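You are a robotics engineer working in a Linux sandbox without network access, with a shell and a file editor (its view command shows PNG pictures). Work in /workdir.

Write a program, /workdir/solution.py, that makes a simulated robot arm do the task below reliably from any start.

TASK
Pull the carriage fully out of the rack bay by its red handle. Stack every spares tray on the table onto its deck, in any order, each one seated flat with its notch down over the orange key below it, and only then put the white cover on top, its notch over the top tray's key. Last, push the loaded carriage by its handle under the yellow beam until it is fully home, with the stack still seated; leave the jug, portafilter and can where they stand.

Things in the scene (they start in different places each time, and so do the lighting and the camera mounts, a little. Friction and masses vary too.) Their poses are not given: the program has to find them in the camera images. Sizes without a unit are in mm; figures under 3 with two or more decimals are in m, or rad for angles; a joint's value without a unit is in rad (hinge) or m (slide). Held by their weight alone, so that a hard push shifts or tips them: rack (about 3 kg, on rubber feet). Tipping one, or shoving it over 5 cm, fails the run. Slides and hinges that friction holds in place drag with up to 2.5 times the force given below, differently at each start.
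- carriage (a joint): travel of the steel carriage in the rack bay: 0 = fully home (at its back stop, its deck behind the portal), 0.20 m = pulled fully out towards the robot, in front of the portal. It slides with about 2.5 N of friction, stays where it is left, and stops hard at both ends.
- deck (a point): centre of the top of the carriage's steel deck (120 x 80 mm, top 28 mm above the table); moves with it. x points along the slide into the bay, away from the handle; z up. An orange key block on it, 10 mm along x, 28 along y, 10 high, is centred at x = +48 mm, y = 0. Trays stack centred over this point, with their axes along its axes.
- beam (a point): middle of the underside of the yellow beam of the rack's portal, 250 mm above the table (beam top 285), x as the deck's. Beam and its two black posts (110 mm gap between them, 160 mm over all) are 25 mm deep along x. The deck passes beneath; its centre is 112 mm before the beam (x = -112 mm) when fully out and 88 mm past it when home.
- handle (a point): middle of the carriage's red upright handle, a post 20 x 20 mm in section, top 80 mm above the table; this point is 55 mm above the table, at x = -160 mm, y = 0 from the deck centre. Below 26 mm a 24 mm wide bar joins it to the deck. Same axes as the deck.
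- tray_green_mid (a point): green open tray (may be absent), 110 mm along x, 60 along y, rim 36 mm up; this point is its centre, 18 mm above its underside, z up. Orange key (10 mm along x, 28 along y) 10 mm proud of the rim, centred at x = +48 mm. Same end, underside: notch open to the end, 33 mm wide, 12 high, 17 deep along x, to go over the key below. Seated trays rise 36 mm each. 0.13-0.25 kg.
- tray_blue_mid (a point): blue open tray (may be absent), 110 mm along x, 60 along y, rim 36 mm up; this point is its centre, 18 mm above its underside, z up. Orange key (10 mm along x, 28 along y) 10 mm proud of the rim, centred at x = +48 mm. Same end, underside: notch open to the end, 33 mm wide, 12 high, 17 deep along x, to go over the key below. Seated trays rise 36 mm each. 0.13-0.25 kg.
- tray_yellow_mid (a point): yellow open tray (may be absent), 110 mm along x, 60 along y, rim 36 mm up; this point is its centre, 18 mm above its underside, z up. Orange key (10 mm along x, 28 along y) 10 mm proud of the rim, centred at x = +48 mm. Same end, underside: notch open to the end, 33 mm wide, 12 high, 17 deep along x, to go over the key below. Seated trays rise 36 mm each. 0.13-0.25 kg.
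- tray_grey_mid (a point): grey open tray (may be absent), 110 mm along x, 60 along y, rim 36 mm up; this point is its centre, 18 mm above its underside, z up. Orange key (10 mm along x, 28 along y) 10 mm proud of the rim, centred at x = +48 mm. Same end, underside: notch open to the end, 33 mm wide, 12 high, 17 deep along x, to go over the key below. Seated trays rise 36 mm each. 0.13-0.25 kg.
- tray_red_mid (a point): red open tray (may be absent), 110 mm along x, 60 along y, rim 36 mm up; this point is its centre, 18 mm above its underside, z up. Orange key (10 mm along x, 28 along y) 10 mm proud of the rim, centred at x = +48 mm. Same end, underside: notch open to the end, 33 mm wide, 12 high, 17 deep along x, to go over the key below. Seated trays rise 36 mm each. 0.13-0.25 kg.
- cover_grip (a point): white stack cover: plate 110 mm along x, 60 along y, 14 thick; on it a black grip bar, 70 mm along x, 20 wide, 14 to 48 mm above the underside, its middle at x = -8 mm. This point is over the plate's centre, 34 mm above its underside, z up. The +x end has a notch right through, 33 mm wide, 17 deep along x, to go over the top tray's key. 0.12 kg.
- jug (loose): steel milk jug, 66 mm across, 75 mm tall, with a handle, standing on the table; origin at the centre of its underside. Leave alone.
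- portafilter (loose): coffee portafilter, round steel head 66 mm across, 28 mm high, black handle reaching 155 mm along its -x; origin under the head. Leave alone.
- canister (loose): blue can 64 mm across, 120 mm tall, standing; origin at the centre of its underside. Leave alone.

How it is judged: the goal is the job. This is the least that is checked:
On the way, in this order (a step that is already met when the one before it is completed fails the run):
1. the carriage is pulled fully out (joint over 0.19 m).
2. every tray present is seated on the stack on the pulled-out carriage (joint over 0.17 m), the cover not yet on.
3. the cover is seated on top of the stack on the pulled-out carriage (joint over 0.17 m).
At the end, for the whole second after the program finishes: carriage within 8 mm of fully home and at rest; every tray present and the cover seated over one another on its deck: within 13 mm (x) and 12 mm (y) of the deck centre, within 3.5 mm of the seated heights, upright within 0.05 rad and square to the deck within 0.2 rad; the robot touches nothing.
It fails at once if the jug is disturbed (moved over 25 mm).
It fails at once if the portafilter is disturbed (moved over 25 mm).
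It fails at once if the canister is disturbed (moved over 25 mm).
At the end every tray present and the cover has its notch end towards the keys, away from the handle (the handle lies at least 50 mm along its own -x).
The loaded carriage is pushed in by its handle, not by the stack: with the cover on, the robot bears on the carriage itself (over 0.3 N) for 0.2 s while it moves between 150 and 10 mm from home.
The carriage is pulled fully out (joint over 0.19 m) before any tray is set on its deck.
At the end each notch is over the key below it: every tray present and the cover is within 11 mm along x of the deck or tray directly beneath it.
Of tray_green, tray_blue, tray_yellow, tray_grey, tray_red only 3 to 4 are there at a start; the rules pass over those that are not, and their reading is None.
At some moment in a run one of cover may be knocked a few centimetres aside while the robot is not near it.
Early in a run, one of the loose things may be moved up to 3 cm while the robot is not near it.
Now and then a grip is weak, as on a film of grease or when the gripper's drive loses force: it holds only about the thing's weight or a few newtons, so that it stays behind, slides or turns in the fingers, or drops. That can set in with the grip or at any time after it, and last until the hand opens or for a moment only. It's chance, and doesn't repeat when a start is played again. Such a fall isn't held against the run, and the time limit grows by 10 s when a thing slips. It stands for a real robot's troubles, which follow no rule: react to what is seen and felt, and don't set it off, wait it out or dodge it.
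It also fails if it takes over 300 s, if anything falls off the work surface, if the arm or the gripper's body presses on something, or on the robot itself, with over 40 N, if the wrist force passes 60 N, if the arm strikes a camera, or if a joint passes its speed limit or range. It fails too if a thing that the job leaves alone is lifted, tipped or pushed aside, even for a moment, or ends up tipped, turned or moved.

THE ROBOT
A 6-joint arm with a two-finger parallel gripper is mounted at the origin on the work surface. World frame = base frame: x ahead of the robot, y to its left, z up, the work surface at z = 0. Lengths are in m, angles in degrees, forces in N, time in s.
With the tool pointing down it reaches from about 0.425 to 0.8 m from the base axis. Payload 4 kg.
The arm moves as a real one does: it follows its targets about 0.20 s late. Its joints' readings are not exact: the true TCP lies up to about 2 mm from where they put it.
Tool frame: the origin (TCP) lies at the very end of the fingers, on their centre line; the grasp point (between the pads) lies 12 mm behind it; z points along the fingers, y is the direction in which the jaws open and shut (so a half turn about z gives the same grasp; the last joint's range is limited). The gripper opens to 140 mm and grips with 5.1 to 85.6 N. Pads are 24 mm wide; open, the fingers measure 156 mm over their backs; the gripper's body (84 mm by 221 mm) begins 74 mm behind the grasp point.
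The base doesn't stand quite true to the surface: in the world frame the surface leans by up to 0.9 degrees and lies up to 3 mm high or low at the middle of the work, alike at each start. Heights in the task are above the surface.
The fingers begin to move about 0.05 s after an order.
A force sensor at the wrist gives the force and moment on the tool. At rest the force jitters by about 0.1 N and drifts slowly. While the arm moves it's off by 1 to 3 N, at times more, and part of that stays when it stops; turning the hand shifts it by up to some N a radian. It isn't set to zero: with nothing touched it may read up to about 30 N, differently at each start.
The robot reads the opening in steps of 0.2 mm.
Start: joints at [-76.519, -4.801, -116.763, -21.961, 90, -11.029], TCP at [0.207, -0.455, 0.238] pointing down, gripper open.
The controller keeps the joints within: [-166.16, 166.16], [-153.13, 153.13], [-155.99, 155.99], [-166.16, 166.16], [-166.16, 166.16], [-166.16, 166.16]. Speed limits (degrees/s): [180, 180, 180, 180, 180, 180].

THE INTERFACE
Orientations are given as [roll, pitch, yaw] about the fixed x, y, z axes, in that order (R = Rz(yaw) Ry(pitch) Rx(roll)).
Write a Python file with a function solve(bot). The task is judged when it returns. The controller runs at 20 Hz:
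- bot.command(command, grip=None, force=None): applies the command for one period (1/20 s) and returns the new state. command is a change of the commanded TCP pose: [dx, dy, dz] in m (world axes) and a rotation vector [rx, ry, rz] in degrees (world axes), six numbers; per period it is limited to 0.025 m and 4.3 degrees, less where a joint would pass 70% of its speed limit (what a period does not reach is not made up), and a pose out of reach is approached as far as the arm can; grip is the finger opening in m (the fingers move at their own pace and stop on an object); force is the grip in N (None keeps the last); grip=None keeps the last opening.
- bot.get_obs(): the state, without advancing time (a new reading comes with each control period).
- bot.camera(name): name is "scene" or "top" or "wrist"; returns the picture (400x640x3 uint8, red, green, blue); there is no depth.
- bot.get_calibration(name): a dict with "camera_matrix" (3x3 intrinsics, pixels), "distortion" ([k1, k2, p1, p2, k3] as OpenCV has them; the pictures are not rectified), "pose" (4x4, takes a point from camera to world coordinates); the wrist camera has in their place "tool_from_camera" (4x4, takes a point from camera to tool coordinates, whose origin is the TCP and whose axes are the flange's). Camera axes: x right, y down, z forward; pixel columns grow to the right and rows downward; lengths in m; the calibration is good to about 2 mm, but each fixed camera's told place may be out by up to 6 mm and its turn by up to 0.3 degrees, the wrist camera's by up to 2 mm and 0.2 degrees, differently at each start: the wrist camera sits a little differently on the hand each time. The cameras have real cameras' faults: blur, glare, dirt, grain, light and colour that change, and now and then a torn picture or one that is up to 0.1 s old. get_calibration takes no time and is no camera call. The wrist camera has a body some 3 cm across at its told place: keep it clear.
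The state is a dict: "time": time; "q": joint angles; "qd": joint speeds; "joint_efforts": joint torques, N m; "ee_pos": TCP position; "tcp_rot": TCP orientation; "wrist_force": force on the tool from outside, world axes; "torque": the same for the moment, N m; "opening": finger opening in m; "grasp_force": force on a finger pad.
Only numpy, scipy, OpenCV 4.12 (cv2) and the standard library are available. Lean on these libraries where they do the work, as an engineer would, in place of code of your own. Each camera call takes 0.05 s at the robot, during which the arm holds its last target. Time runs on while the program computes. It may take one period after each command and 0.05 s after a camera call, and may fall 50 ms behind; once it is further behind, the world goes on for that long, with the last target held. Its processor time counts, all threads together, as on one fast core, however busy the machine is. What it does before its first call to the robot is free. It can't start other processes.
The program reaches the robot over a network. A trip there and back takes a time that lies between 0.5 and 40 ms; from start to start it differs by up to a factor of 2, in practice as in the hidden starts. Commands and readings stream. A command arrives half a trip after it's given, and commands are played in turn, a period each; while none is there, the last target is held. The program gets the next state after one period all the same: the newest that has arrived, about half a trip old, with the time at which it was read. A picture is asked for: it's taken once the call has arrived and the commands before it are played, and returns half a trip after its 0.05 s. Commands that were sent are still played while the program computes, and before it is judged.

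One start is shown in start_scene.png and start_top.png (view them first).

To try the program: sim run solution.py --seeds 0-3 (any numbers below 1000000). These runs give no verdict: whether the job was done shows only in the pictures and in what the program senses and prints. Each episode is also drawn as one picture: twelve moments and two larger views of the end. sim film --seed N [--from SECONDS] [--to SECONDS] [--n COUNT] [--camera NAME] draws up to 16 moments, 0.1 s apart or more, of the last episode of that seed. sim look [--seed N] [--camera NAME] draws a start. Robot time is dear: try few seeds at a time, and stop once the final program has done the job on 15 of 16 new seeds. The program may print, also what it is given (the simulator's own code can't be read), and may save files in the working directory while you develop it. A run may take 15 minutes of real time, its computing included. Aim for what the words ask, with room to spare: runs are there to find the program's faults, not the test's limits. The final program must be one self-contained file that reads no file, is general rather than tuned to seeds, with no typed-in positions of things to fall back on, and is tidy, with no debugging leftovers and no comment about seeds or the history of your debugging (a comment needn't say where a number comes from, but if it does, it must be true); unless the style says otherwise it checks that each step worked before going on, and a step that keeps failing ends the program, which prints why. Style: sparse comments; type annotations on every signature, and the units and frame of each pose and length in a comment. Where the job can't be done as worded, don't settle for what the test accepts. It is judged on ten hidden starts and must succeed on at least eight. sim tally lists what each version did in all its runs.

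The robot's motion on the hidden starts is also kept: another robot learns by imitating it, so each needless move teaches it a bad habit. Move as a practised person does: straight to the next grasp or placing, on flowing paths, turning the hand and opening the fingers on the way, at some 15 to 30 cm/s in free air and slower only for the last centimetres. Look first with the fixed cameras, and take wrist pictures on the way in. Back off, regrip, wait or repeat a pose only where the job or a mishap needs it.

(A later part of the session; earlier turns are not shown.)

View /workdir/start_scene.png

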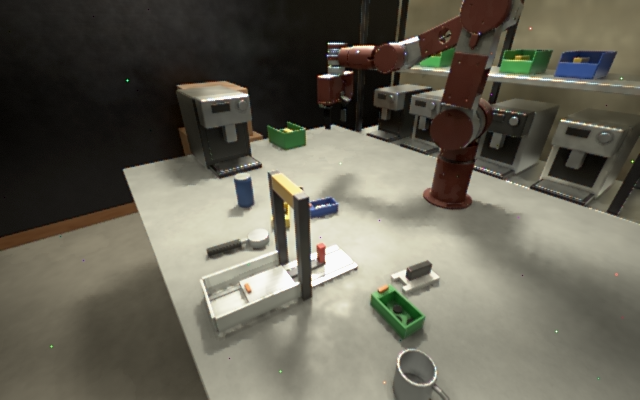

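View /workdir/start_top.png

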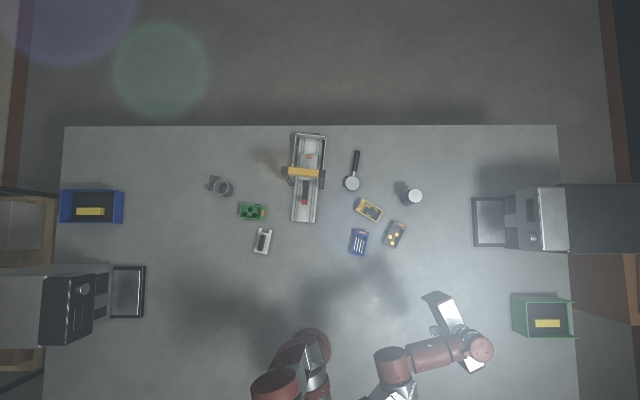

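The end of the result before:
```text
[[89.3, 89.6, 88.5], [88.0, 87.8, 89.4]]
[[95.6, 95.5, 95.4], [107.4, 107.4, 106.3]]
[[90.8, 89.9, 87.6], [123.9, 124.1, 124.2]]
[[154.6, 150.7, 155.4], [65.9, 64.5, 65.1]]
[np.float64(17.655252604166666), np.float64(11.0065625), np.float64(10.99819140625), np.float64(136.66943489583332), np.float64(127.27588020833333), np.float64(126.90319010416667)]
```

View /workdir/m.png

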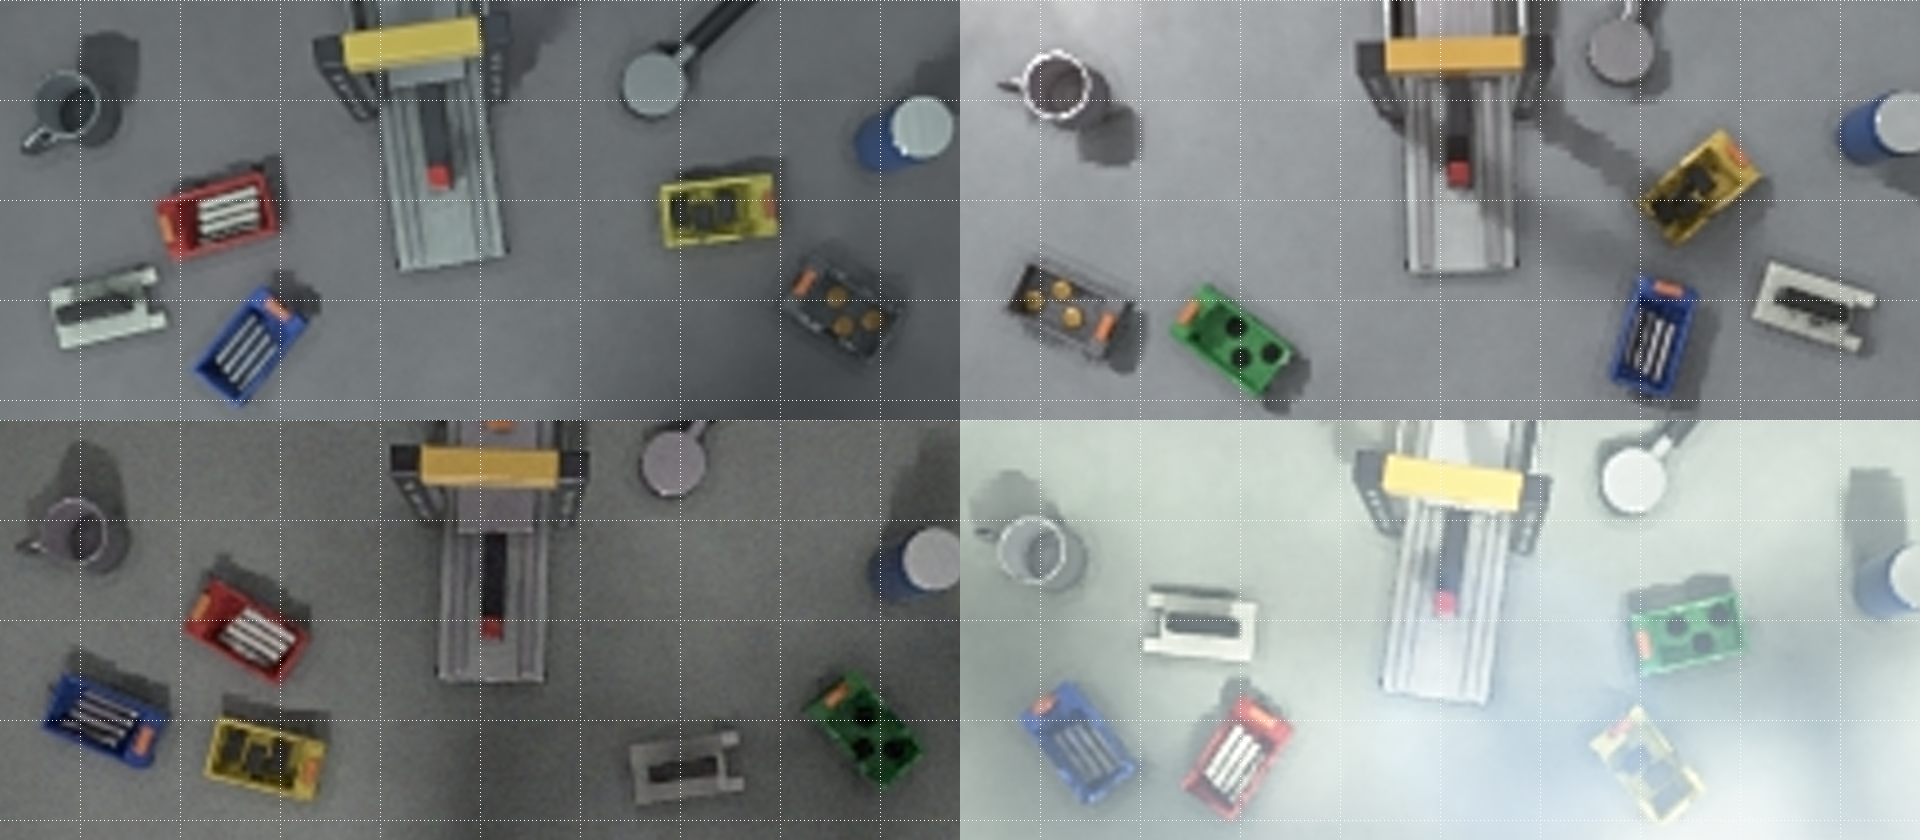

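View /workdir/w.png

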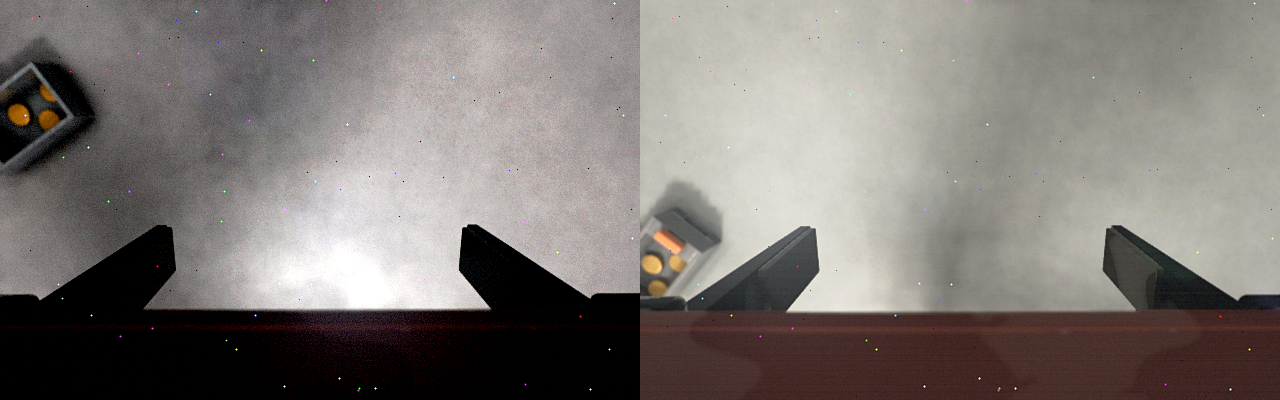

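```bash
cd /workdir; cat > dev/explore.py <<'E'
import numpy as np, pickle
from scipy.spatial.transform import Rotation as Rot
def solve(bot):
    log=[];pics=[]
    cur=np.array([0.207,-0.455,0.238,-65.49,0.])
    def R(v): return Rot.from_euler('z',v[3],degrees=True)*Rot.from_euler('y',-v[4],degrees=True)*Rot.from_euler('x',180,degrees=True)
    def go(t,T,grip=None,hold=12):
        nonlocal cur
        a=cur.copy();t=np.array(t,float);n=int(T*20)
        for i in range(1,n+hold+1):
            s=min(i/n,1);s=s**3*(10-15*s+6*s*s);v=a+(t-a)*s
            o=bot.command(np.r_[v[:3]-cur[:3],(R(v)*R(cur).inv()).as_rotvec(degrees=True)],grip=grip);cur=v
            log.append((v,o))
        print(t,o['ee_pos'].round(4),o['tcp_rot'].round(2),o['q'].round(1),o['wrist_force'].round(1))
    def pic():
        im=bot.camera('wrist');pics.append((im,bot.get_obs(),bot.camera('scene')))
    go([.49,-.375,.16,-105,0],2,.09);pic()
    go([.61,-.255,.16,-50,0],1.5);pic()
    go([.46,-.21,.15,-8,0],1.5);pic()
    go([.46,-.21,.07,-8,0],1);pic()
    go([.5,-.015,.20,0,0],1.5);pic()
    go([.60,-.015,.16,0,15],1.5);pic()
    go([.61,-.015,.11,0,15],1);pic()
    go([.44,-.015,.11,0,15],1.5);pic()
    go([.44,-.015,.06,0,15],1);pic()
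    go([.44,-.015,.06,0,0],1);pic()
    go([.46,.21,.15,57,0],2);pic()
    go([.49,.37,.15,-115,0],3.5);pic()
    go([.49,.37,.08,-115,0],1);pic()
    pickle.dump((log,pics,bot.get_calibration('wrist'),bot.get_calibration('scene')),open('/workdir/data/ex.pkl','wb'))
E
sim run dev/explore.py --seeds 3; python3 -c "
import pickle,cv2,numpy as np
l,p,c,_=pickle.load(open('data/ex.pkl','rb'))
B=[i[0] for i in p][:12]
cv2.imwrite('m.png',np.vstack([np.hstack(B[i*3:i*3+3]) for i in range(4)])[...,::-1])
B=[p[i][2] for i in (5,6,7,8,9,12)]
cv2.imwrite('w.png',np.vstack([np.hstack(B[i*3:i*3+3]) for i in range(2)])[...,::-1])"
```

View /workdir/m.png

View /workdir/w.png

```text
seed 3: ran (31.17 s)
  peaks (forces smoothed over 0.04 s; joint_speed as a share of its limit): {'wrist_N': 0.89, 'joint_speed': 0.52}
  printed:
    [   0.49    -0.375    0.16  -105.       0.   ] [ 0.4903 -0.375   0.1605] [ 179.99    0.   -105.01] [ -46.3   22.6 -100.7  -33.3   90.    58.7] [ 4.9 -0.3 -0. ]
    [  0.61   -0.255   0.16  -50.      0.   ] [ 0.6104 -0.2551  0.1605] [-179.99    0.    -50.02] [-31.   29.6 -90.1 -29.7  90.   19. ] [ 4.7 -0.   0.1]
    [ 0.46 -0.21  0.15 -8.    0.  ] [ 0.4605 -0.21    0.1505] [-1.8e+02 -1.0e-02 -8.0e+00] [ -35.4    6.  -124.8  -40.8   90.   -27.4] [ 4.8 -0.   0.1]
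    [ 0.46 -0.21  0.07 -8.    0.  ] [ 0.4605 -0.2101  0.0708] [ 1.7999e+02 -3.0000e-02 -8.0100e+00] [ -35.4   19.9 -128.8  -58.7   90.   -27.4] [ 4.6 -0.1  0.1]
    [ 0.5   -0.015  0.2    0.     0.   ] [ 0.5003 -0.0151  0.2003] [-1.8e+02  2.0e-02 -2.0e-02] [ -12.8   -1.2 -121.2  -29.9   90.   -12.7] [ 4.8 -0.1 -0. ]
    [ 0.6   -0.015  0.16   0.    15.   ] [ 0.6005 -0.0149  0.1606] [180.   -15.01   0.  ] [ -11.9   20.1 -121.   -65.8   93.1  -11.5] [ 4.6 -0.1 -0.2]
    [ 0.61  -0.015  0.11   0.    15.   ] [ 0.6105 -0.0149  0.1107] [180.   -15.02   0.  ] [ -11.7   30.  -119.8  -74.5   93.   -11.3] [ 4.7 -0.1  0.2]
    [ 0.44  -0.015  0.11   0.    15.   ] [ 0.4406 -0.015   0.1106] [180.   -15.01   0.  ] [ -17.1   12.3 -154.1  -90.7   94.4  -16.6] [ 5.  -0.   0.2]
    [ 0.44  -0.015  0.06   0.    15.   ] [ 0.4406 -0.0151  0.0607] [ 1.7999e+02 -1.5030e+01 -1.0000e-02] [ -17.2   32.6 -152.7 -109.7   94.4  -16.6] [ 4.8 -0.   0.2]
    [ 0.44  -0.015  0.06   0.     0.   ] [ 0.4402 -0.0149  0.0602] [-1.7998e+02  3.0000e-02  0.0000e+00] [ -14.5   14.2 -142.1  -66.3   90.   -14.5] [ 4.8 -0.1  0.2]
    [ 0.46  0.21  0.15 57.    0.  ] [0.4604 0.2099 0.1504] [-1.7999e+02  1.0000e-02  5.6990e+01] [  13.6    6.  -124.8  -40.8   90.   -43.4] [ 4.6 -0.4  0. ]
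    [   0.49    0.37    0.15 -115.      0.  ] [0.4904 0.37   0.1503] [ 1.7999e+02 -2.0000e-02 -1.1235e+02] [  28.1   23.2 -102.   -35.3   90.   140.4] [ 5.1 -0.4 -0.1]
    [ 4.90e-01  3.70e-01  8.00e-02 -1.15e+02  0.00e+00] [0.4905 0.3701 0.0807] [-1.7998e+02  2.0000e-02 -1.1235e+02] [  28.1   31.8 -105.1  -47.    90.   140.4] [ 5.3 -0.3  0.4]
seed 3 drawn, picture: /workdir/pics/film_17_3.png
1 run
```

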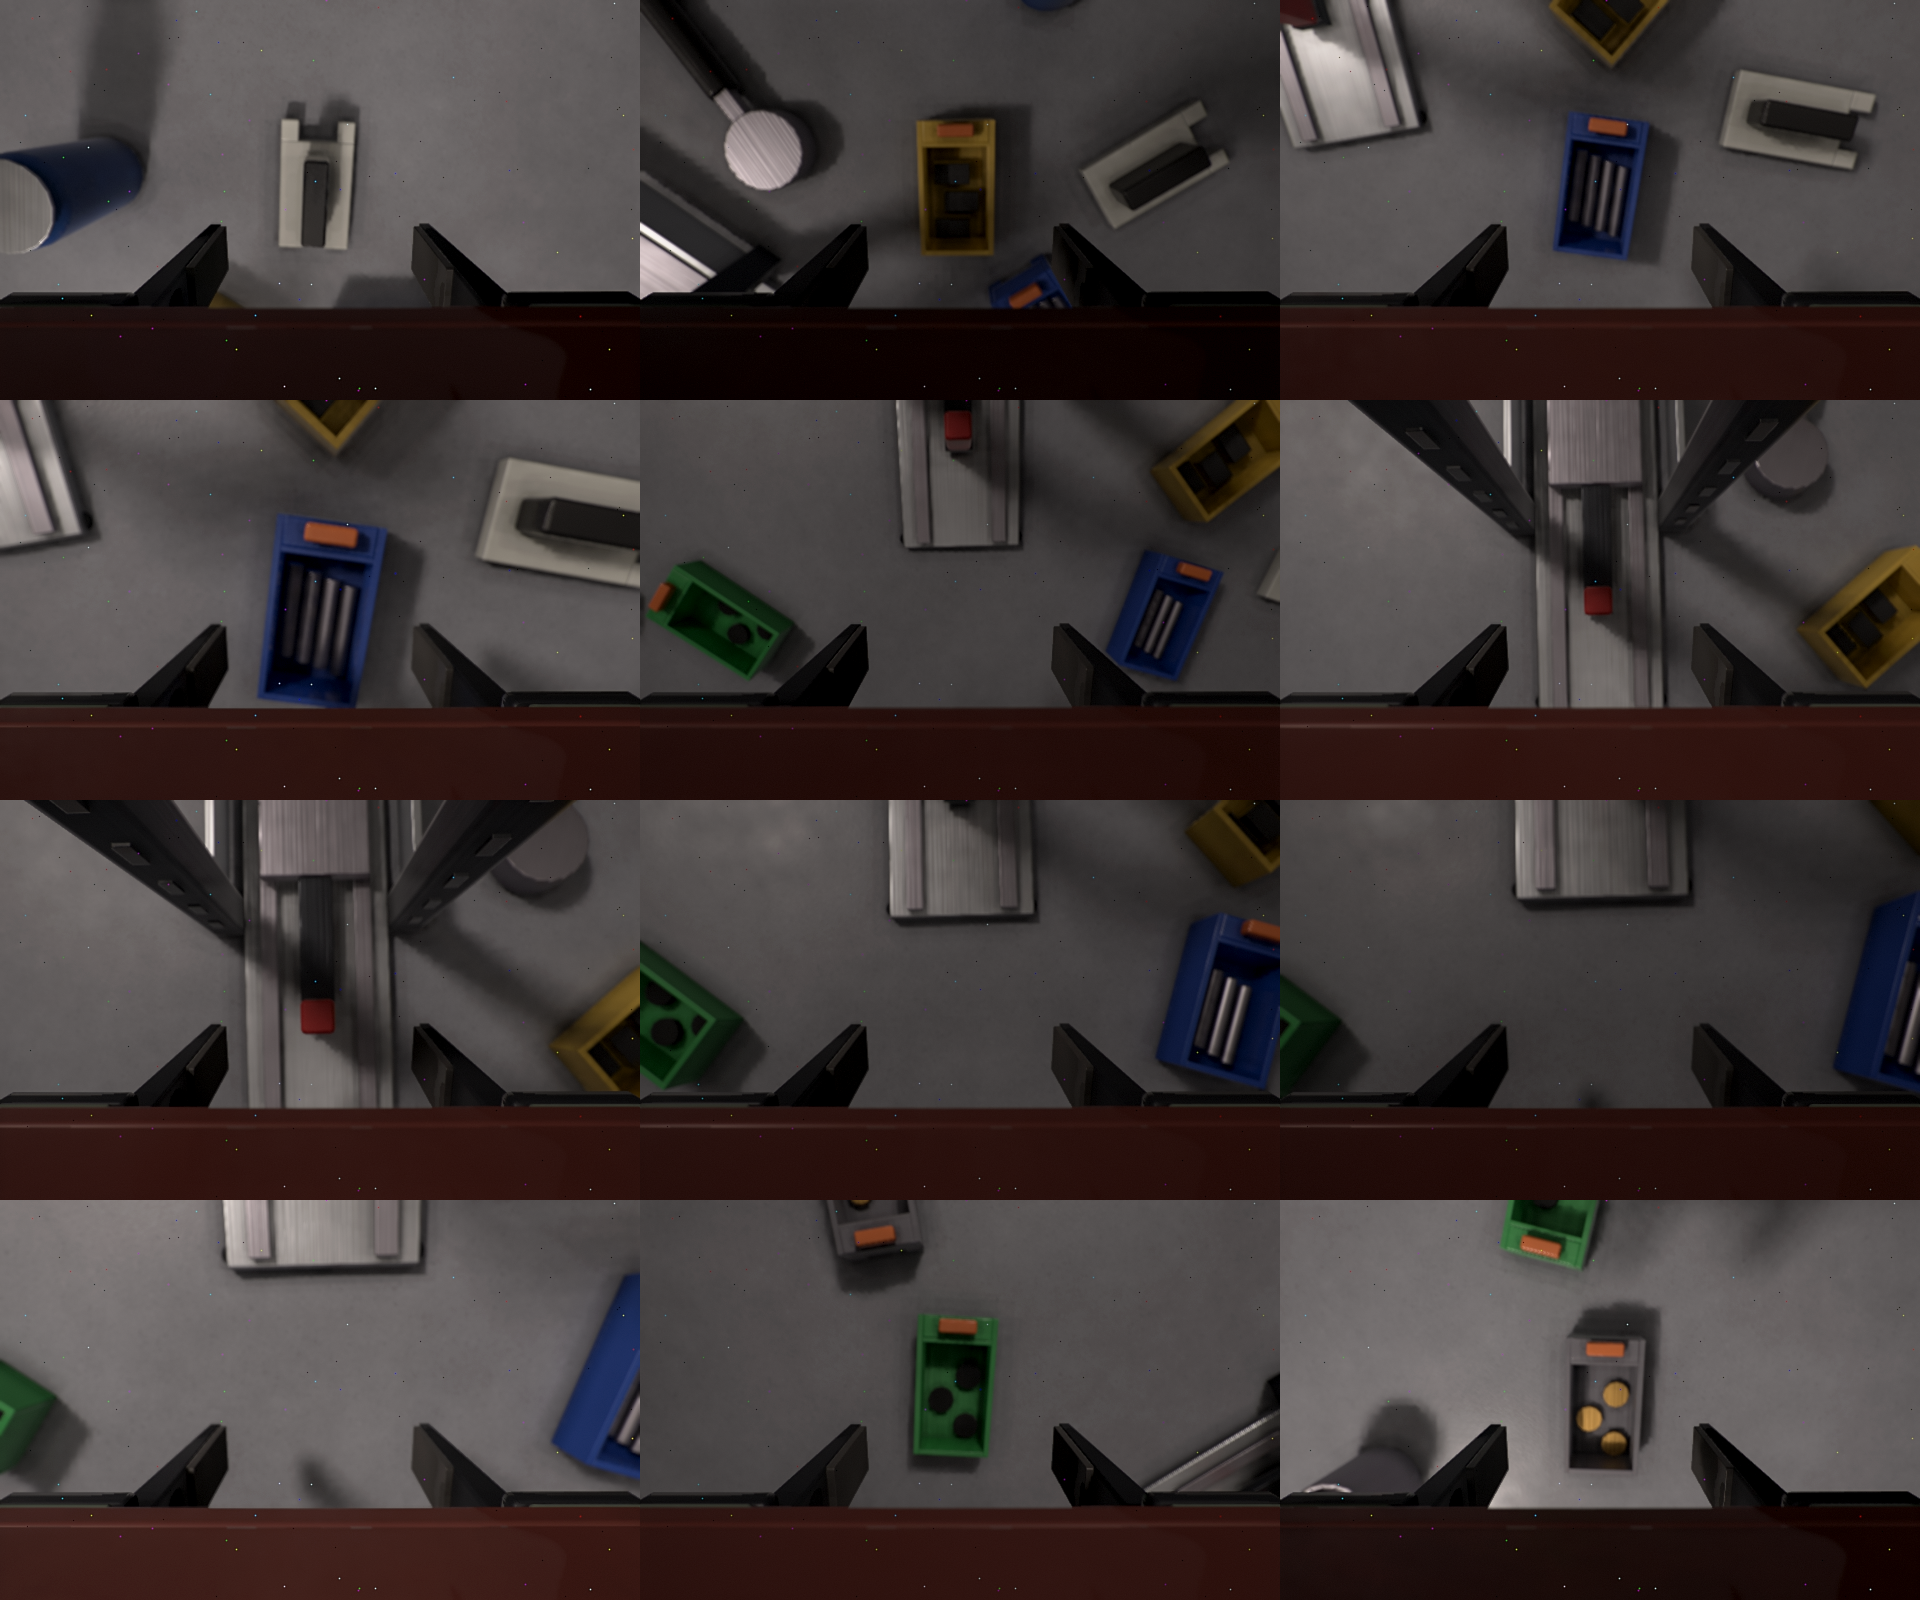

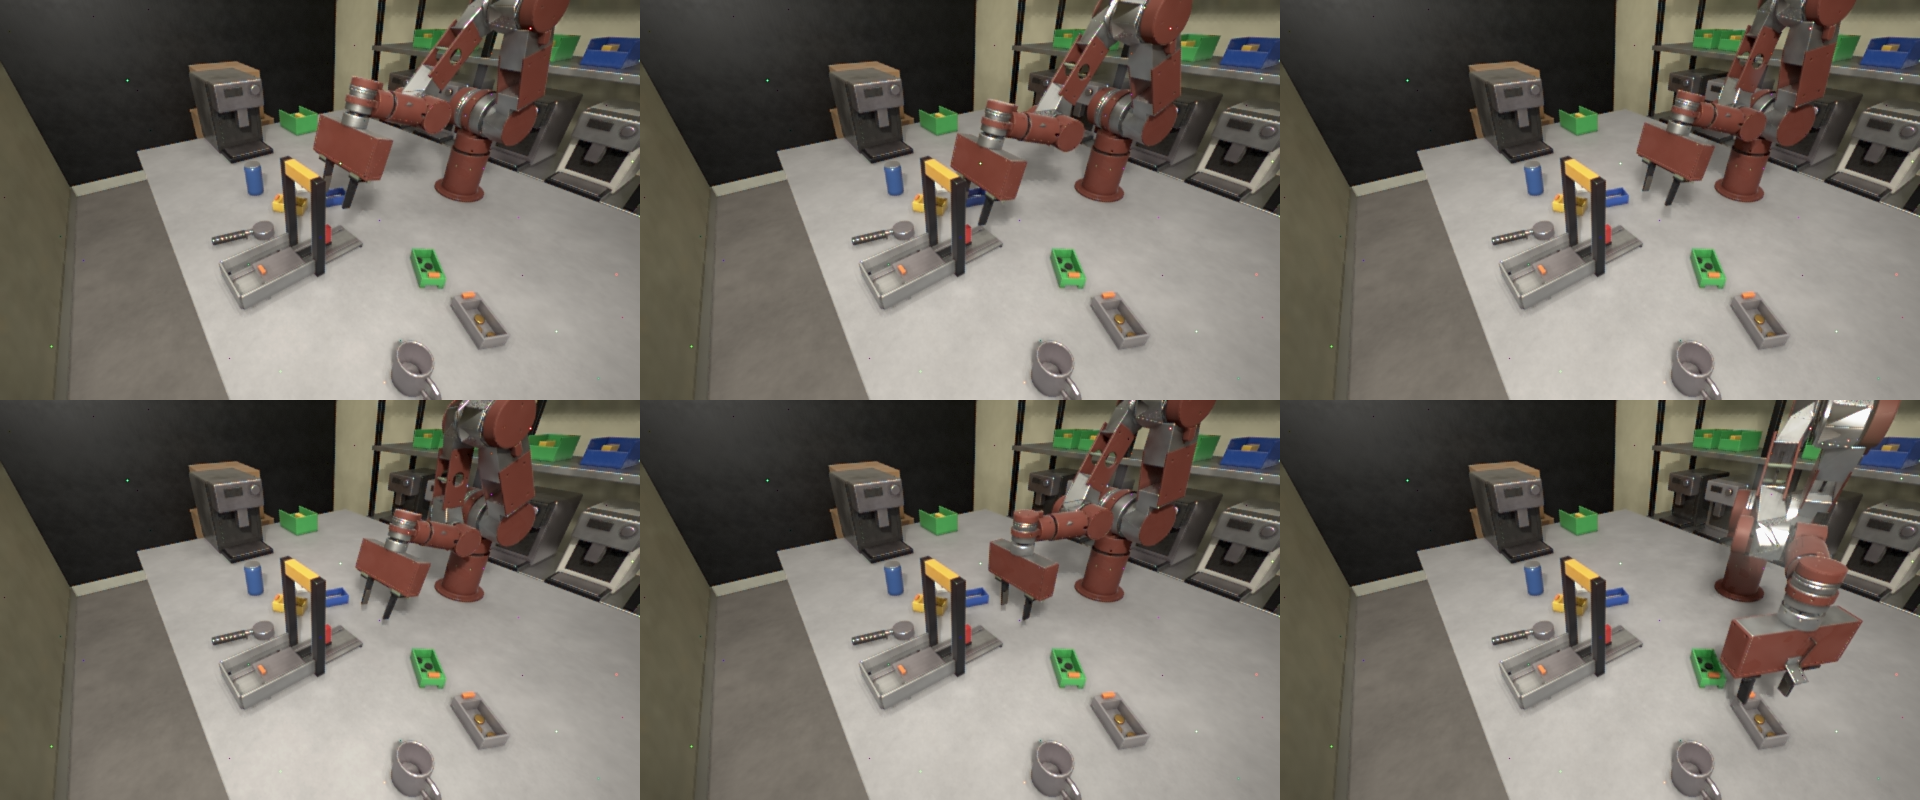

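```bash
cd /workdir; cat > dev/kin.py <<'E'
import pickle,numpy as np,cv2
from scipy.optimize import least_squares
from scipy.spatial.transform import Rotation as Rot
np.set_printoptions(precision=4,suppress=True,linewidth=160)
l,p,c,_=pickle.load(open('data/ex.pkl','rb'))
q=np.radians([o['q'] for v,o in l]);P=np.array([o['ee_pos'] for v,o in l]);Z=Rot.from_euler('xyz',[o['tcp_rot'] for v,o in l],degrees=True).as_matrix()[:,:,2]
def fk(a):
    h,L1,L2,L3,L4,d,r0=a
    a1=q[:,1];a2=a1-q[:,2];a3=a2+q[:,3]
    r=r0+L1*np.sin(a1)+L2*np.sin(a2)+L3*np.sin(a3);z=h+L1*np.cos(a1)+L2*np.cos(a2)+L3*np.cos(a3)
    return np.c_[r*np.cos(q[:,0])-d*np.sin(q[:,0]),r*np.sin(q[:,0])+d*np.cos(q[:,0]),z]+L4*Z
s=least_squares(lambda a:(fk(a)-P).ravel(),[.3,.4,.4,.1,.3,.1,0]);print(s.x,np.abs(s.fun).max())
V=np.array([v for v,o in l]);t=np.array([o['time'] for v,o in l])
for i in list(range(0,56,2))+list(range(136,170)): print(i,round(t[i],3),V[i,:3],(P[i]-V[i,:3])*1000,l[i][1]['wrist_force'].round(1),round(l[i][1]['opening'],4))
for k in np.arange(2,6,.25):
    i=np.arange(60,len(V)); D=np.c_[[np.interp(i-k,np.arange(len(V)),V[:,j]) for j in range(3)]].T
    print(k,np.abs(D-P[i]).max(0)*1000,np.std(D-P[i],0)*1000)
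cv2.imwrite('m.png',np.hstack([cv2.resize(np.clip(p[i][0][80:320,220:420,::-1]*1.8,0,255).astype('u1'),None,fx=3.2,fy=3.2,interpolation=cv2.INTER_CUBIC) for i in (0,3,12)]))
E
python3 dev/kin.py
```

View /workdir/m.png

```text
[0.3016 0.3155 0.3128 0.2271 0.2605 0.0957 0.    ] 3.3306690738754696e-16
0 0.042 [ 0.207 -0.455  0.238] [-0.7748  4.6731 -5.3838] [ 5.  -0.1  0.3] 0.1405
2 0.142 [ 0.2081 -0.4547  0.2377] [-1.7618  4.3797 -5.0449] [ 4.9 -0.1  0.3] 0.1315
4 0.242 [ 0.2115 -0.4537  0.2367] [-5.1645  3.3568 -4.0384] [ 4.6  0.2 -0.3] 0.111
6 0.342 [ 0.2185 -0.4518  0.2348] [-10.304   -0.1078   0.2463] [ 4.3 -0.3  0.3] 0.0935
8 0.442 [ 0.2293 -0.4487  0.2318] [-17.1479  -3.5993   4.1078] [ 4.6 -0.3  0.3] 0.0904
10 0.542 [ 0.2442 -0.4445  0.2277] [-25.0942  -6.2428   6.5465] [ 4.2 -0.1  0.7] 0.09
12 0.642 [ 0.2629 -0.4392  0.2226] [-33.3526  -8.6956   8.8307] [ 4.6 -0.   0.8] 0.09
14 0.742 [ 0.2849 -0.433   0.2165] [-41.0673 -11.008   10.9625] [ 4.4 -0.2  0.8] 0.09
16 0.842 [ 0.3093 -0.4261  0.2098] [-47.5953 -13.0169  12.7734] [ 4.4  0.8 -0.3] 0.09
18 0.942 [ 0.3353 -0.4187  0.2027] [-52.4917 -14.5544  14.1004] [ 4.3 -0.5  0.2] 0.09
20 1.042 [ 0.3617 -0.4113  0.1953] [-55.4239 -15.5083  14.8575] [ 4.5  0.3 -0.6] 0.09
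22 1.142 [ 0.3877 -0.4039  0.1882] [-56.2108 -15.7913  14.9618] [ 4.9 -0.2 -0.3] 0.09
24 1.242 [ 0.4121 -0.397   0.1815] [-54.7898 -15.3716  14.4077] [5.2 0.1 1. ] 0.09
26 1.342 [ 0.4341 -0.3908  0.1754] [-51.2497 -14.2618  13.2051] [ 5.4 -0.3  1. ] 0.09
28 1.442 [ 0.4528 -0.3855  0.1703] [-45.8188 -12.5316  11.4149] [ 6.1 -0.1  0.6] 0.09
30 1.542 [ 0.4677 -0.3813  0.1662] [-38.8495 -10.3018   9.1613] [ 5.3 -1.3 -0.6] 0.09
32 1.642 [ 0.4785 -0.3782  0.1632] [-30.8565  -7.7518   6.6156] [ 5.2 -0.2  0.2] 0.09
34 1.742 [ 0.4855 -0.3763  0.1613] [-22.4796  -5.099    3.9874] [ 6.2 -0.9  0.5] 0.09
36 1.842 [ 0.4889 -0.3753  0.1603] [-14.5038  -2.6196   1.5386] [ 5.6 -1.1  0. ] 0.09
38 1.942 [ 0.49  -0.375  0.16 ] [-7.8418 -0.602  -0.4413] [ 5.9 -0.8 -0.2] 0.09
40 2.042 [ 0.49  -0.375  0.16 ] [-3.3834  0.2069 -0.8342] [ 5.  -0.3 -0. ] 0.09
42 2.142 [ 0.49  -0.375  0.16 ] [-1.1531  0.0753 -0.1154] [ 5.  -0.5  0.2] 0.09
44 2.242 [ 0.49  -0.375  0.16 ] [-0.3731 -0.0281  0.2248] [ 5.  -0.2  0. ] 0.09
46 2.342 [ 0.49  -0.375  0.16 ] [-0.0504 -0.08    0.3851] [ 4.8 -0.3  0. ] 0.09
48 2.442 [ 0.49  -0.375  0.16 ] [ 0.1343 -0.0825  0.4657] [ 4.8 -0.5  0.1] 0.09
50 2.542 [ 0.49  -0.375  0.16 ] [ 0.2439 -0.0486  0.485 ] [ 4.9 -0.3 -0. ] 0.09
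52 2.8 [ 0.49  -0.375  0.16 ] [ 0.3441 -0.0125  0.4861] [ 4.9 -0.4 -0.1] 0.09
54 2.9 [ 0.491 -0.374  0.16 ] [-0.6169 -0.9828  0.4841] [ 5.  -0.3  0.1] 0.09
136 7.325 [ 0.46   -0.21    0.1499] [0.4669 0.0338 0.6025] [ 4.9 -0.2  0.1] 0.09
137 7.375 [ 0.46   -0.21    0.1493] [0.4605 0.0409 1.1888] [ 4.6 -0.2  0.2] 0.09
138 7.425 [ 0.46   -0.21    0.1479] [0.4621 0.0328 2.634 ] [ 4.7 -0.1  0.2] 0.09
139 7.475 [ 0.46   -0.21    0.1454] [0.504  0.0005 5.1697] [ 4.8 -0.1  0. ] 0.09
140 7.525 [ 0.46   -0.21    0.1417] [ 0.6933 -0.1213  8.9058] [ 4.8 -0.2  0.2] 0.09
141 7.575 [ 0.46  -0.21   0.137] [ 1.0564 -0.316  13.2919] [ 5.  -0.1  0.8] 0.09
142 7.625 [ 0.46   -0.21    0.1312] [ 1.1678 -0.4575 17.5297] [ 5.  -0.1  0.8] 0.09
143 7.675 [ 0.46   -0.21    0.1246] [ 1.1349 -0.3985 21.3696] [ 4.7 -0.3  0.9] 0.09
144 7.725 [ 0.46   -0.21    0.1175] [ 1.0627 -0.3339 24.7371] [ 4.7 -0.4  0.8] 0.09
145 7.775 [ 0.46 -0.21  0.11] [ 0.9834 -0.3192 27.469 ] [ 4.4 -0.8  0.5] 0.09
146 7.825 [ 0.46   -0.21    0.1025] [ 0.9759 -0.2872 29.4585] [ 4.5 -0.6  0.8] 0.09
147 7.875 [ 0.46   -0.21    0.0954] [ 1.0127 -0.3208 30.5276] [ 4.7 -0.5  1.1] 0.09
148 7.925 [ 0.46   -0.21    0.0888] [ 1.0069 -0.3501 30.4517] [ 4.4 -0.2  0.9] 0.09
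149 7.975 [ 0.46  -0.21   0.083] [ 0.9564 -0.3007 29.2023] [4.4 0.1 0.2] 0.09
150 8.025 [ 0.46   -0.21    0.0783] [ 0.8489 -0.2522 26.8727] [ 4.3 -0.   0.6] 0.09
151 8.075 [ 0.46   -0.21    0.0746] [ 0.7183 -0.1811 23.6328] [ 5.1 -0.3  0.1] 0.09
152 8.125 [ 0.46   -0.21    0.0721] [ 0.5795 -0.0802 19.7208] [ 4.9 -0.4  0.2] 0.09
153 8.175 [ 0.46   -0.21    0.0707] [ 0.4208  0.0029 15.4354] [ 4.9 -0.4 -0.5] 0.09
154 8.225 [ 0.46   -0.21    0.0701] [ 0.264   0.0592 11.1726] [ 4.5 -0.  -0.4] 0.09
155 8.275 [ 0.46 -0.21  0.07] [0.1583 0.1153 7.4096] [ 4.4  0.3 -0.2] 0.09
156 8.325 [ 0.46 -0.21  0.07] [0.0957 0.1476 4.6347] [ 4.7 -0.2 -0.4] 0.09
157 8.375 [ 0.46 -0.21  0.07] [0.2001 0.1023 2.9753] [ 4.7 -0.2 -0.2] 0.09
158 8.425 [ 0.46 -0.21  0.07] [ 0.4047 -0.025   2.1432] [ 4.8 -0.4 -0. ] 0.09
159 8.475 [ 0.46 -0.21  0.07] [ 0.6051 -0.1712  1.7717] [ 4.7 -0.2  0.2] 0.09
160 8.525 [ 0.46 -0.21  0.07] [ 0.7294 -0.2445  1.5726] [ 4.8 -0.1  0.1] 0.09
161 8.575 [ 0.46 -0.21  0.07] [ 0.7653 -0.2685  1.4178] [ 4.8 -0.1  0.1] 0.09
162 8.625 [ 0.46 -0.21  0.07] [ 0.7467 -0.256   1.2721] [ 4.8 -0.   0.1] 0.09
163 8.675 [ 0.46 -0.21  0.07] [ 0.711  -0.2258  1.1414] [4.7 0.  0.1] 0.09
164 8.725 [ 0.46 -0.21  0.07] [ 0.6638 -0.1919  1.0214] [ 4.8 -0.   0.1] 0.09
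165 8.775 [ 0.46 -0.21  0.07] [ 0.6181 -0.1626  0.9186] [4.7 0.1 0.1] 0.09
166 8.825 [ 0.46 -0.21  0.07] [ 0.5807 -0.1315  0.8297] [ 4.6 -0.   0. ] 0.09
167 8.875 [ 0.46 -0.21  0.07] [ 0.5447 -0.1096  0.7573] [ 4.6 -0.1  0.1] 0.09
168 9.083 [ 0.46   -0.2099  0.07  ] [ 0.4426 -0.1132  0.5338] [4.8 0.1 0.1] 0.09
169 9.133 [ 0.4601 -0.2095  0.0703] [ 0.3371 -0.557   0.207 ] [ 4.8 -0.  -0. ] 0.09
2.0 [25.0701 26.9155 18.1954] [6.3143 6.2085 4.9477]
2.25 [22.4687 23.9315 16.206 ] [5.6467 5.5266 4.4211]
2.5 [19.9581 20.9548 14.2167] [4.9835 4.8478 3.8985]
2.75 [17.4491 18.0769 12.2559] [4.3265 4.1735 3.3817]
3.0 [14.9667 15.199  10.3374] [3.6793 3.5065 2.8738]
3.25 [12.4577 12.2471  8.348 ] [3.0223 2.8299 2.3627]
3.5 [9.997  9.3693 6.4284] [2.3806 2.1635 1.8683]
3.75 [7.687  6.601  4.5592] [1.7709 1.5207 1.4087]
4.0 [5.7016 4.1233 3.0738] [1.2417 0.9507 1.0313]
4.25 [4.1058 2.183  2.687 ] [0.8729 0.6024 0.8194]
4.5 [3.2341 4.234  3.048 ] [0.9588 0.8836 0.9299]
4.75 [4.7611 6.9562 4.6021] [1.4192 1.4689 1.2818]
5.0 [7.0732 9.8014 6.2831] [2.0115 2.1198 1.734 ]
5.25 [ 9.4117 12.5236  7.9533] [2.6233 2.7717 2.2094]
5.5 [11.8688 15.3862  9.9427] [3.2642 3.4394 2.7095]
5.75 [14.3777 18.2757 11.9321] [3.92   4.1152 3.2229]
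```

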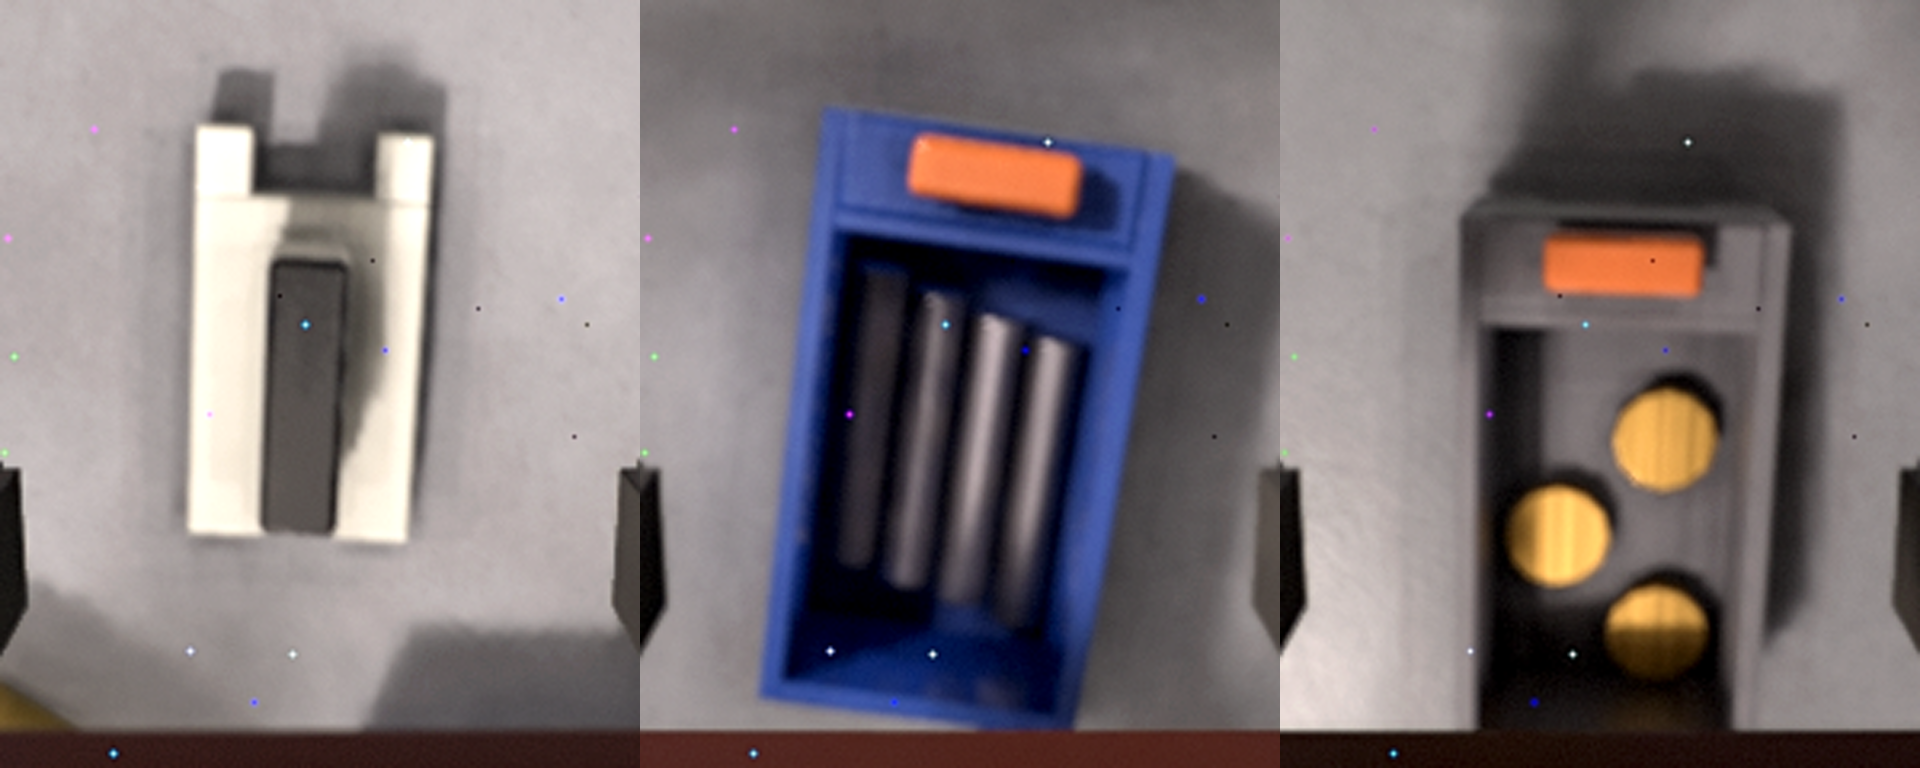

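```bash
cd /workdir; mkdir -p looks; for s in $(seq 100 159); do f=$(sim look --seed $s --camera top | cut -d' ' -f2); mv $f looks/t$s.png; done
cat > dev/det.py <<'E'
import pickle,cv2,numpy as np,time
cv2.setNumThreads(1)
RES=.004
def rect(img,cal,z,res=RES,x0=.28,y0=-.6,nx=150,ny=300):
    X,Y=np.meshgrid(x0+np.arange(nx)*res,y0+np.arange(ny)*res,indexing='ij')
    P=np.stack([X,Y,X*0+z],-1); T=cal['pose']; C=(P-T[:3,3])@T[:3,:3]; u=C@cal['camera_matrix'].T; u=(u[...,:2]/u[...,2:]).astype('f4')
    return cv2.remap(img,u,None,cv2.INTER_LINEAR)
OPP=np.array([[.15,.15,.15],[.7,-.7,0],[.35,.35,-.7]],'f4')
def ratio(r):
    bg=cv2.medianBlur(r,45).astype('f4')+4
    return (r+np.float32(4))/bg
KEY=(1.7,.85,.45)
def tray(c,inner,extra=()): return [((0,0,110,60),c),((-8,0,82,48),inner),*extra,((48,0,10,28),KEY)]
LOOKS={'green':tray((.35,1,.4),(.2,.55,.25)),'blue':tray((.3,.45,1.1),(.5,.55,.8)),'yellow':tray((1.4,1.15,.35),(.55,.45,.2)),
'red':tray((1.3,.35,.35),(.8,.25,.25),[((-8,0,58,36),(1.2,1.1,1.1))]),
'grey':tray((.85,.85,.85),(.5,.5,.5),[((x,y,15,15),(1.4,1,.5)) for x,y in((14,-7),(-8,8),(-28,-7))]),
'cover':[((-8.5,0,93,60),(1.5,1.5,1.45)),((46,23,18,14),(1.5,1.5,1.45)),((46,-23,18,14),(1.5,1.5,1.45)),((-8,0,70,20),(.35,.35,.35))]}
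def templ(look,yaw):
    g=(np.arange(39*4)-39*2+.5)*RES*250;X,Y=np.meshgrid(g,g,indexing='ij');c,s=np.cos(yaw),np.sin(yaw);U=c*X+s*Y;V=-s*X+c*Y
    T=np.zeros(X.shape+(3,),'f4')
    for (x,y,w,h),col in look: T[(abs(U-x)<w/2)&(abs(V-y)<h/2)]=OPP@(np.array(col)-1)
    M=((abs(U)<63)&(abs(V)<38)).astype('f4')
    T=cv2.GaussianBlur(cv2.resize(T,(39,39),interpolation=cv2.INTER_AREA),(0,0),.7);M=cv2.resize(M,(39,39),interpolation=cv2.INTER_AREA)
    return T/np.linalg.norm(T),M
YAWS=np.radians(np.arange(-180,180,10))
def build(): return {k:[templ(v,y) for y in YAWS] for k,v in LOOKS.items()}
def detect(img,cal,TT):
    R=ratio(rect(img,cal,.03));D=(R-1)@OPP.T;E=(D*D).sum(-1)
    N=[np.sqrt(np.maximum(cv2.matchTemplate(E,m,cv2.TM_CCORR),0)+.5) for t,m in TT['red']]
    out={}
    for k in TT:
        S=np.array([cv2.matchTemplate(D,t,cv2.TM_CCORR)/n for (t,m),n in zip(TT[k],N)])
        a,i,j=np.unravel_index(S.argmax(),S.shape)
        flip=S[(a+18)%36,max(i-3,0):i+4,max(j-3,0):j+4].max()
        out[k]=(S[a,i,j],.28+(i+19)*RES,-.6+(j+19)*RES,YAWS[a],flip)
    return out,R
if __name__=='__main__':
    TT=build();P={k:[] for k in LOOKS}
    for s in range(16):
        d=pickle.load(open(f'data/s{s}.pkl','rb'));t=time.process_time()
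        o,R=detect(d['img']['top'][0],d['cal']['top'],TT)
        print(s,round(time.process_time()-t,2),' | '.join(f'{k} {v[0]:.2f}/{v[4]:.2f} {v[1]:.2f} {v[2]:.2f} {np.degrees(v[3]):.0f}' for k,v in o.items()))
        for k,v in o.items():
            if v[0]>.68:
                g=(np.arange(160)-80)*.001;U,V=np.meshgrid(g,g,indexing='ij');c,sn=np.cos(v[3]),np.sin(v[3])
                P[k].append(cv2.remap(R,((v[2]+sn*U+c*V+.6)/RES).astype('f4'),((v[1]+c*U-sn*V-.28)/RES).astype('f4'),cv2.INTER_CUBIC))
    for k,v in P.items():
        m=np.mean(v,0);print(k,len(v),'rim',m[40:120,[53,106]].mean((0,1)).round(2),'key',m[125:131,72:88].mean((0,1)).round(2),'in',m[35:110,62:98].mean((0,1)).round(2))
    cv2.imwrite('m.png',cv2.resize(np.hstack([np.clip(np.mean(v,0)*128,0,255).astype('u1') for v in P.values()])[...,::-1],None,fx=2,fy=2))
E
python3 dev/det.py
```

View /workdir/m.png

```text
0 1.23 green 0.55/0.55 0.69 0.41 70 | blue 0.86/0.75 0.45 0.23 -40 | yellow 0.86/0.75 0.59 -0.24 -80 | red 0.89/0.75 0.58 0.26 110 | grey 0.84/0.51 0.49 -0.36 50 | cover 0.63/0.58 0.49 0.38 -80
1 1.26 green 0.89/0.79 0.62 0.26 10 | blue 0.65/0.51 0.48 0.39 80 | yellow 0.55/0.50 0.45 -0.22 -100 | red 0.44/0.28 0.44 -0.18 -50 | grey 0.70/0.58 0.46 -0.21 -110 | cover 0.59/0.55 0.60 -0.24 40
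2 1.22 green 0.87/0.79 0.50 0.38 -50 | blue 0.56/0.56 0.70 -0.06 -90 | yellow 0.90/0.79 0.47 0.21 110 | red 0.87/0.69 0.60 -0.24 -40 | grey 0.75/0.53 0.47 -0.21 -40 | cover 0.81/0.79 0.51 -0.37 -90
3 1.23 green 0.91/0.83 0.46 0.21 50 | blue 0.81/0.69 0.46 -0.21 -20 | yellow 0.91/0.77 0.61 -0.26 -50 | red 0.63/0.54 0.61 -0.26 -50 | grey 0.83/0.58 0.50 0.38 -120 | cover 0.70/0.69 0.49 -0.38 -110
4 1.23 green 0.90/0.82 0.50 0.39 90 | blue 0.45/0.43 0.69 0.39 70 | yellow 0.59/0.51 0.61 0.26 60 | red 0.92/0.80 0.46 0.22 0 | grey 0.69/0.58 0.60 0.26 50 | cover 0.81/0.77 0.48 -0.37 -30
5 1.22 green 0.90/0.81 0.46 -0.21 -100 | blue 0.55/0.55 0.71 0.03 90 | yellow 0.58/0.52 0.59 -0.24 40 | red 0.92/0.80 0.59 -0.24 40 | grey 0.68/0.50 0.45 0.21 10 | cover 0.72/0.67 0.50 0.38 90
6 1.23 green 0.90/0.80 0.49 -0.39 40 | blue 0.81/0.71 0.50 0.38 -110 | yellow 0.92/0.82 0.46 0.22 -100 | red 0.88/0.74 0.59 0.24 60 | grey 0.57/0.46 0.48 0.21 -130 | cover 0.61/0.54 0.45 -0.21 -80
7 1.22 green 0.91/0.82 0.49 -0.38 70 | blue 0.84/0.73 0.49 0.38 -60 | yellow 0.91/0.78 0.60 0.24 110 | red 0.55/0.48 0.60 0.24 110 | grey 0.81/0.58 0.46 0.20 -60 | cover 0.79/0.68 0.59 -0.25 30
8 1.23 green 0.89/0.79 0.48 -0.38 -90 | blue 0.83/0.70 0.46 0.21 -70 | yellow 0.92/0.84 0.48 0.38 -60 | red 0.57/0.52 0.48 0.38 -60 | grey 0.56/0.35 0.64 0.04 -170 | cover 0.74/0.69 0.59 -0.26 30
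9 1.23 green 0.84/0.79 0.51 0.39 -110 | blue 0.75/0.66 0.48 0.23 -110 | yellow 0.56/0.53 0.51 -0.37 90 | red 0.87/0.81 0.51 -0.37 90 | grey 0.51/0.47 0.53 -0.32 -180 | cover 0.77/0.65 0.61 -0.23 100
10 1.22 green 0.52/0.51 0.70 0.35 -30 | blue 0.82/0.71 0.50 0.38 20 | yellow 0.57/0.51 0.46 -0.22 0 | red 0.90/0.77 0.46 -0.22 0 | grey 0.80/0.54 0.45 0.22 -60 | cover 0.74/0.73 0.48 -0.38 -40
11 1.24 green 0.83/0.74 0.59 -0.25 100 | blue 0.88/0.77 0.48 0.36 40 | yellow 0.50/0.30 0.45 -0.21 40 | red 0.83/0.67 0.46 0.20 -30 | grey 0.46/0.34 0.60 -0.24 120 | cover 0.47/0.41 0.60 0.24 90
12 1.26 green 0.90/0.80 0.47 -0.22 90 | blue 0.57/0.55 0.70 0.10 90 | yellow 0.90/0.81 0.48 0.38 -10 | red 0.81/0.68 0.50 -0.37 -100 | grey 0.76/0.59 0.46 0.22 40 | cover 0.59/0.53 0.61 0.24 -20
13 1.28 green 0.45/0.44 0.68 0.35 150 | blue 0.75/0.64 0.62 0.25 -100 | yellow 0.91/0.77 0.61 -0.24 0 | red 0.90/0.84 0.51 -0.38 50 | grey 0.76/0.49 0.47 0.22 -60 | cover 0.72/0.65 0.46 -0.20 110
14 1.27 green 0.88/0.80 0.46 0.23 -10 | blue 0.56/0.55 0.62 -0.43 10 | yellow 0.89/0.80 0.50 0.38 -60 | red 0.85/0.77 0.46 -0.20 40 | grey 0.65/0.52 0.60 -0.24 -10 | cover 0.50/0.45 0.48 -0.38 -80
15 1.26 green 0.90/0.81 0.45 0.22 -10 | blue 0.84/0.73 0.50 -0.38 10 | yellow 0.88/0.80 0.61 0.26 -20 | red 0.54/0.50 0.61 0.26 -20 | grey 0.62/0.52 0.60 -0.24 -40 | cover 0.80/0.73 0.50 0.36 -60
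green 13 rim [0.6  0.85 0.66] key [1.31 1.   0.76] in [0.43 0.65 0.48]
blue 10 rim [0.61 0.68 0.91] key [1.34 0.98 0.91] in [0.66 0.69 0.78]
yellow 10 rim [1.24 1.14 0.76] key [1.35 0.97 0.63] in [0.6  0.56 0.41]
red 11 rim [0.95 0.6  0.6 ] key [1.35 0.85 0.69] in [1.11 1.01 1.  ]
grey 9 rim [0.74 0.73 0.73] key [1.25 0.91 0.76] in [0.82 0.74 0.62]
cover 10 rim [1.34 1.31 1.29] key [0.78 0.78 0.77] in [0.87 0.85 0.84]
```

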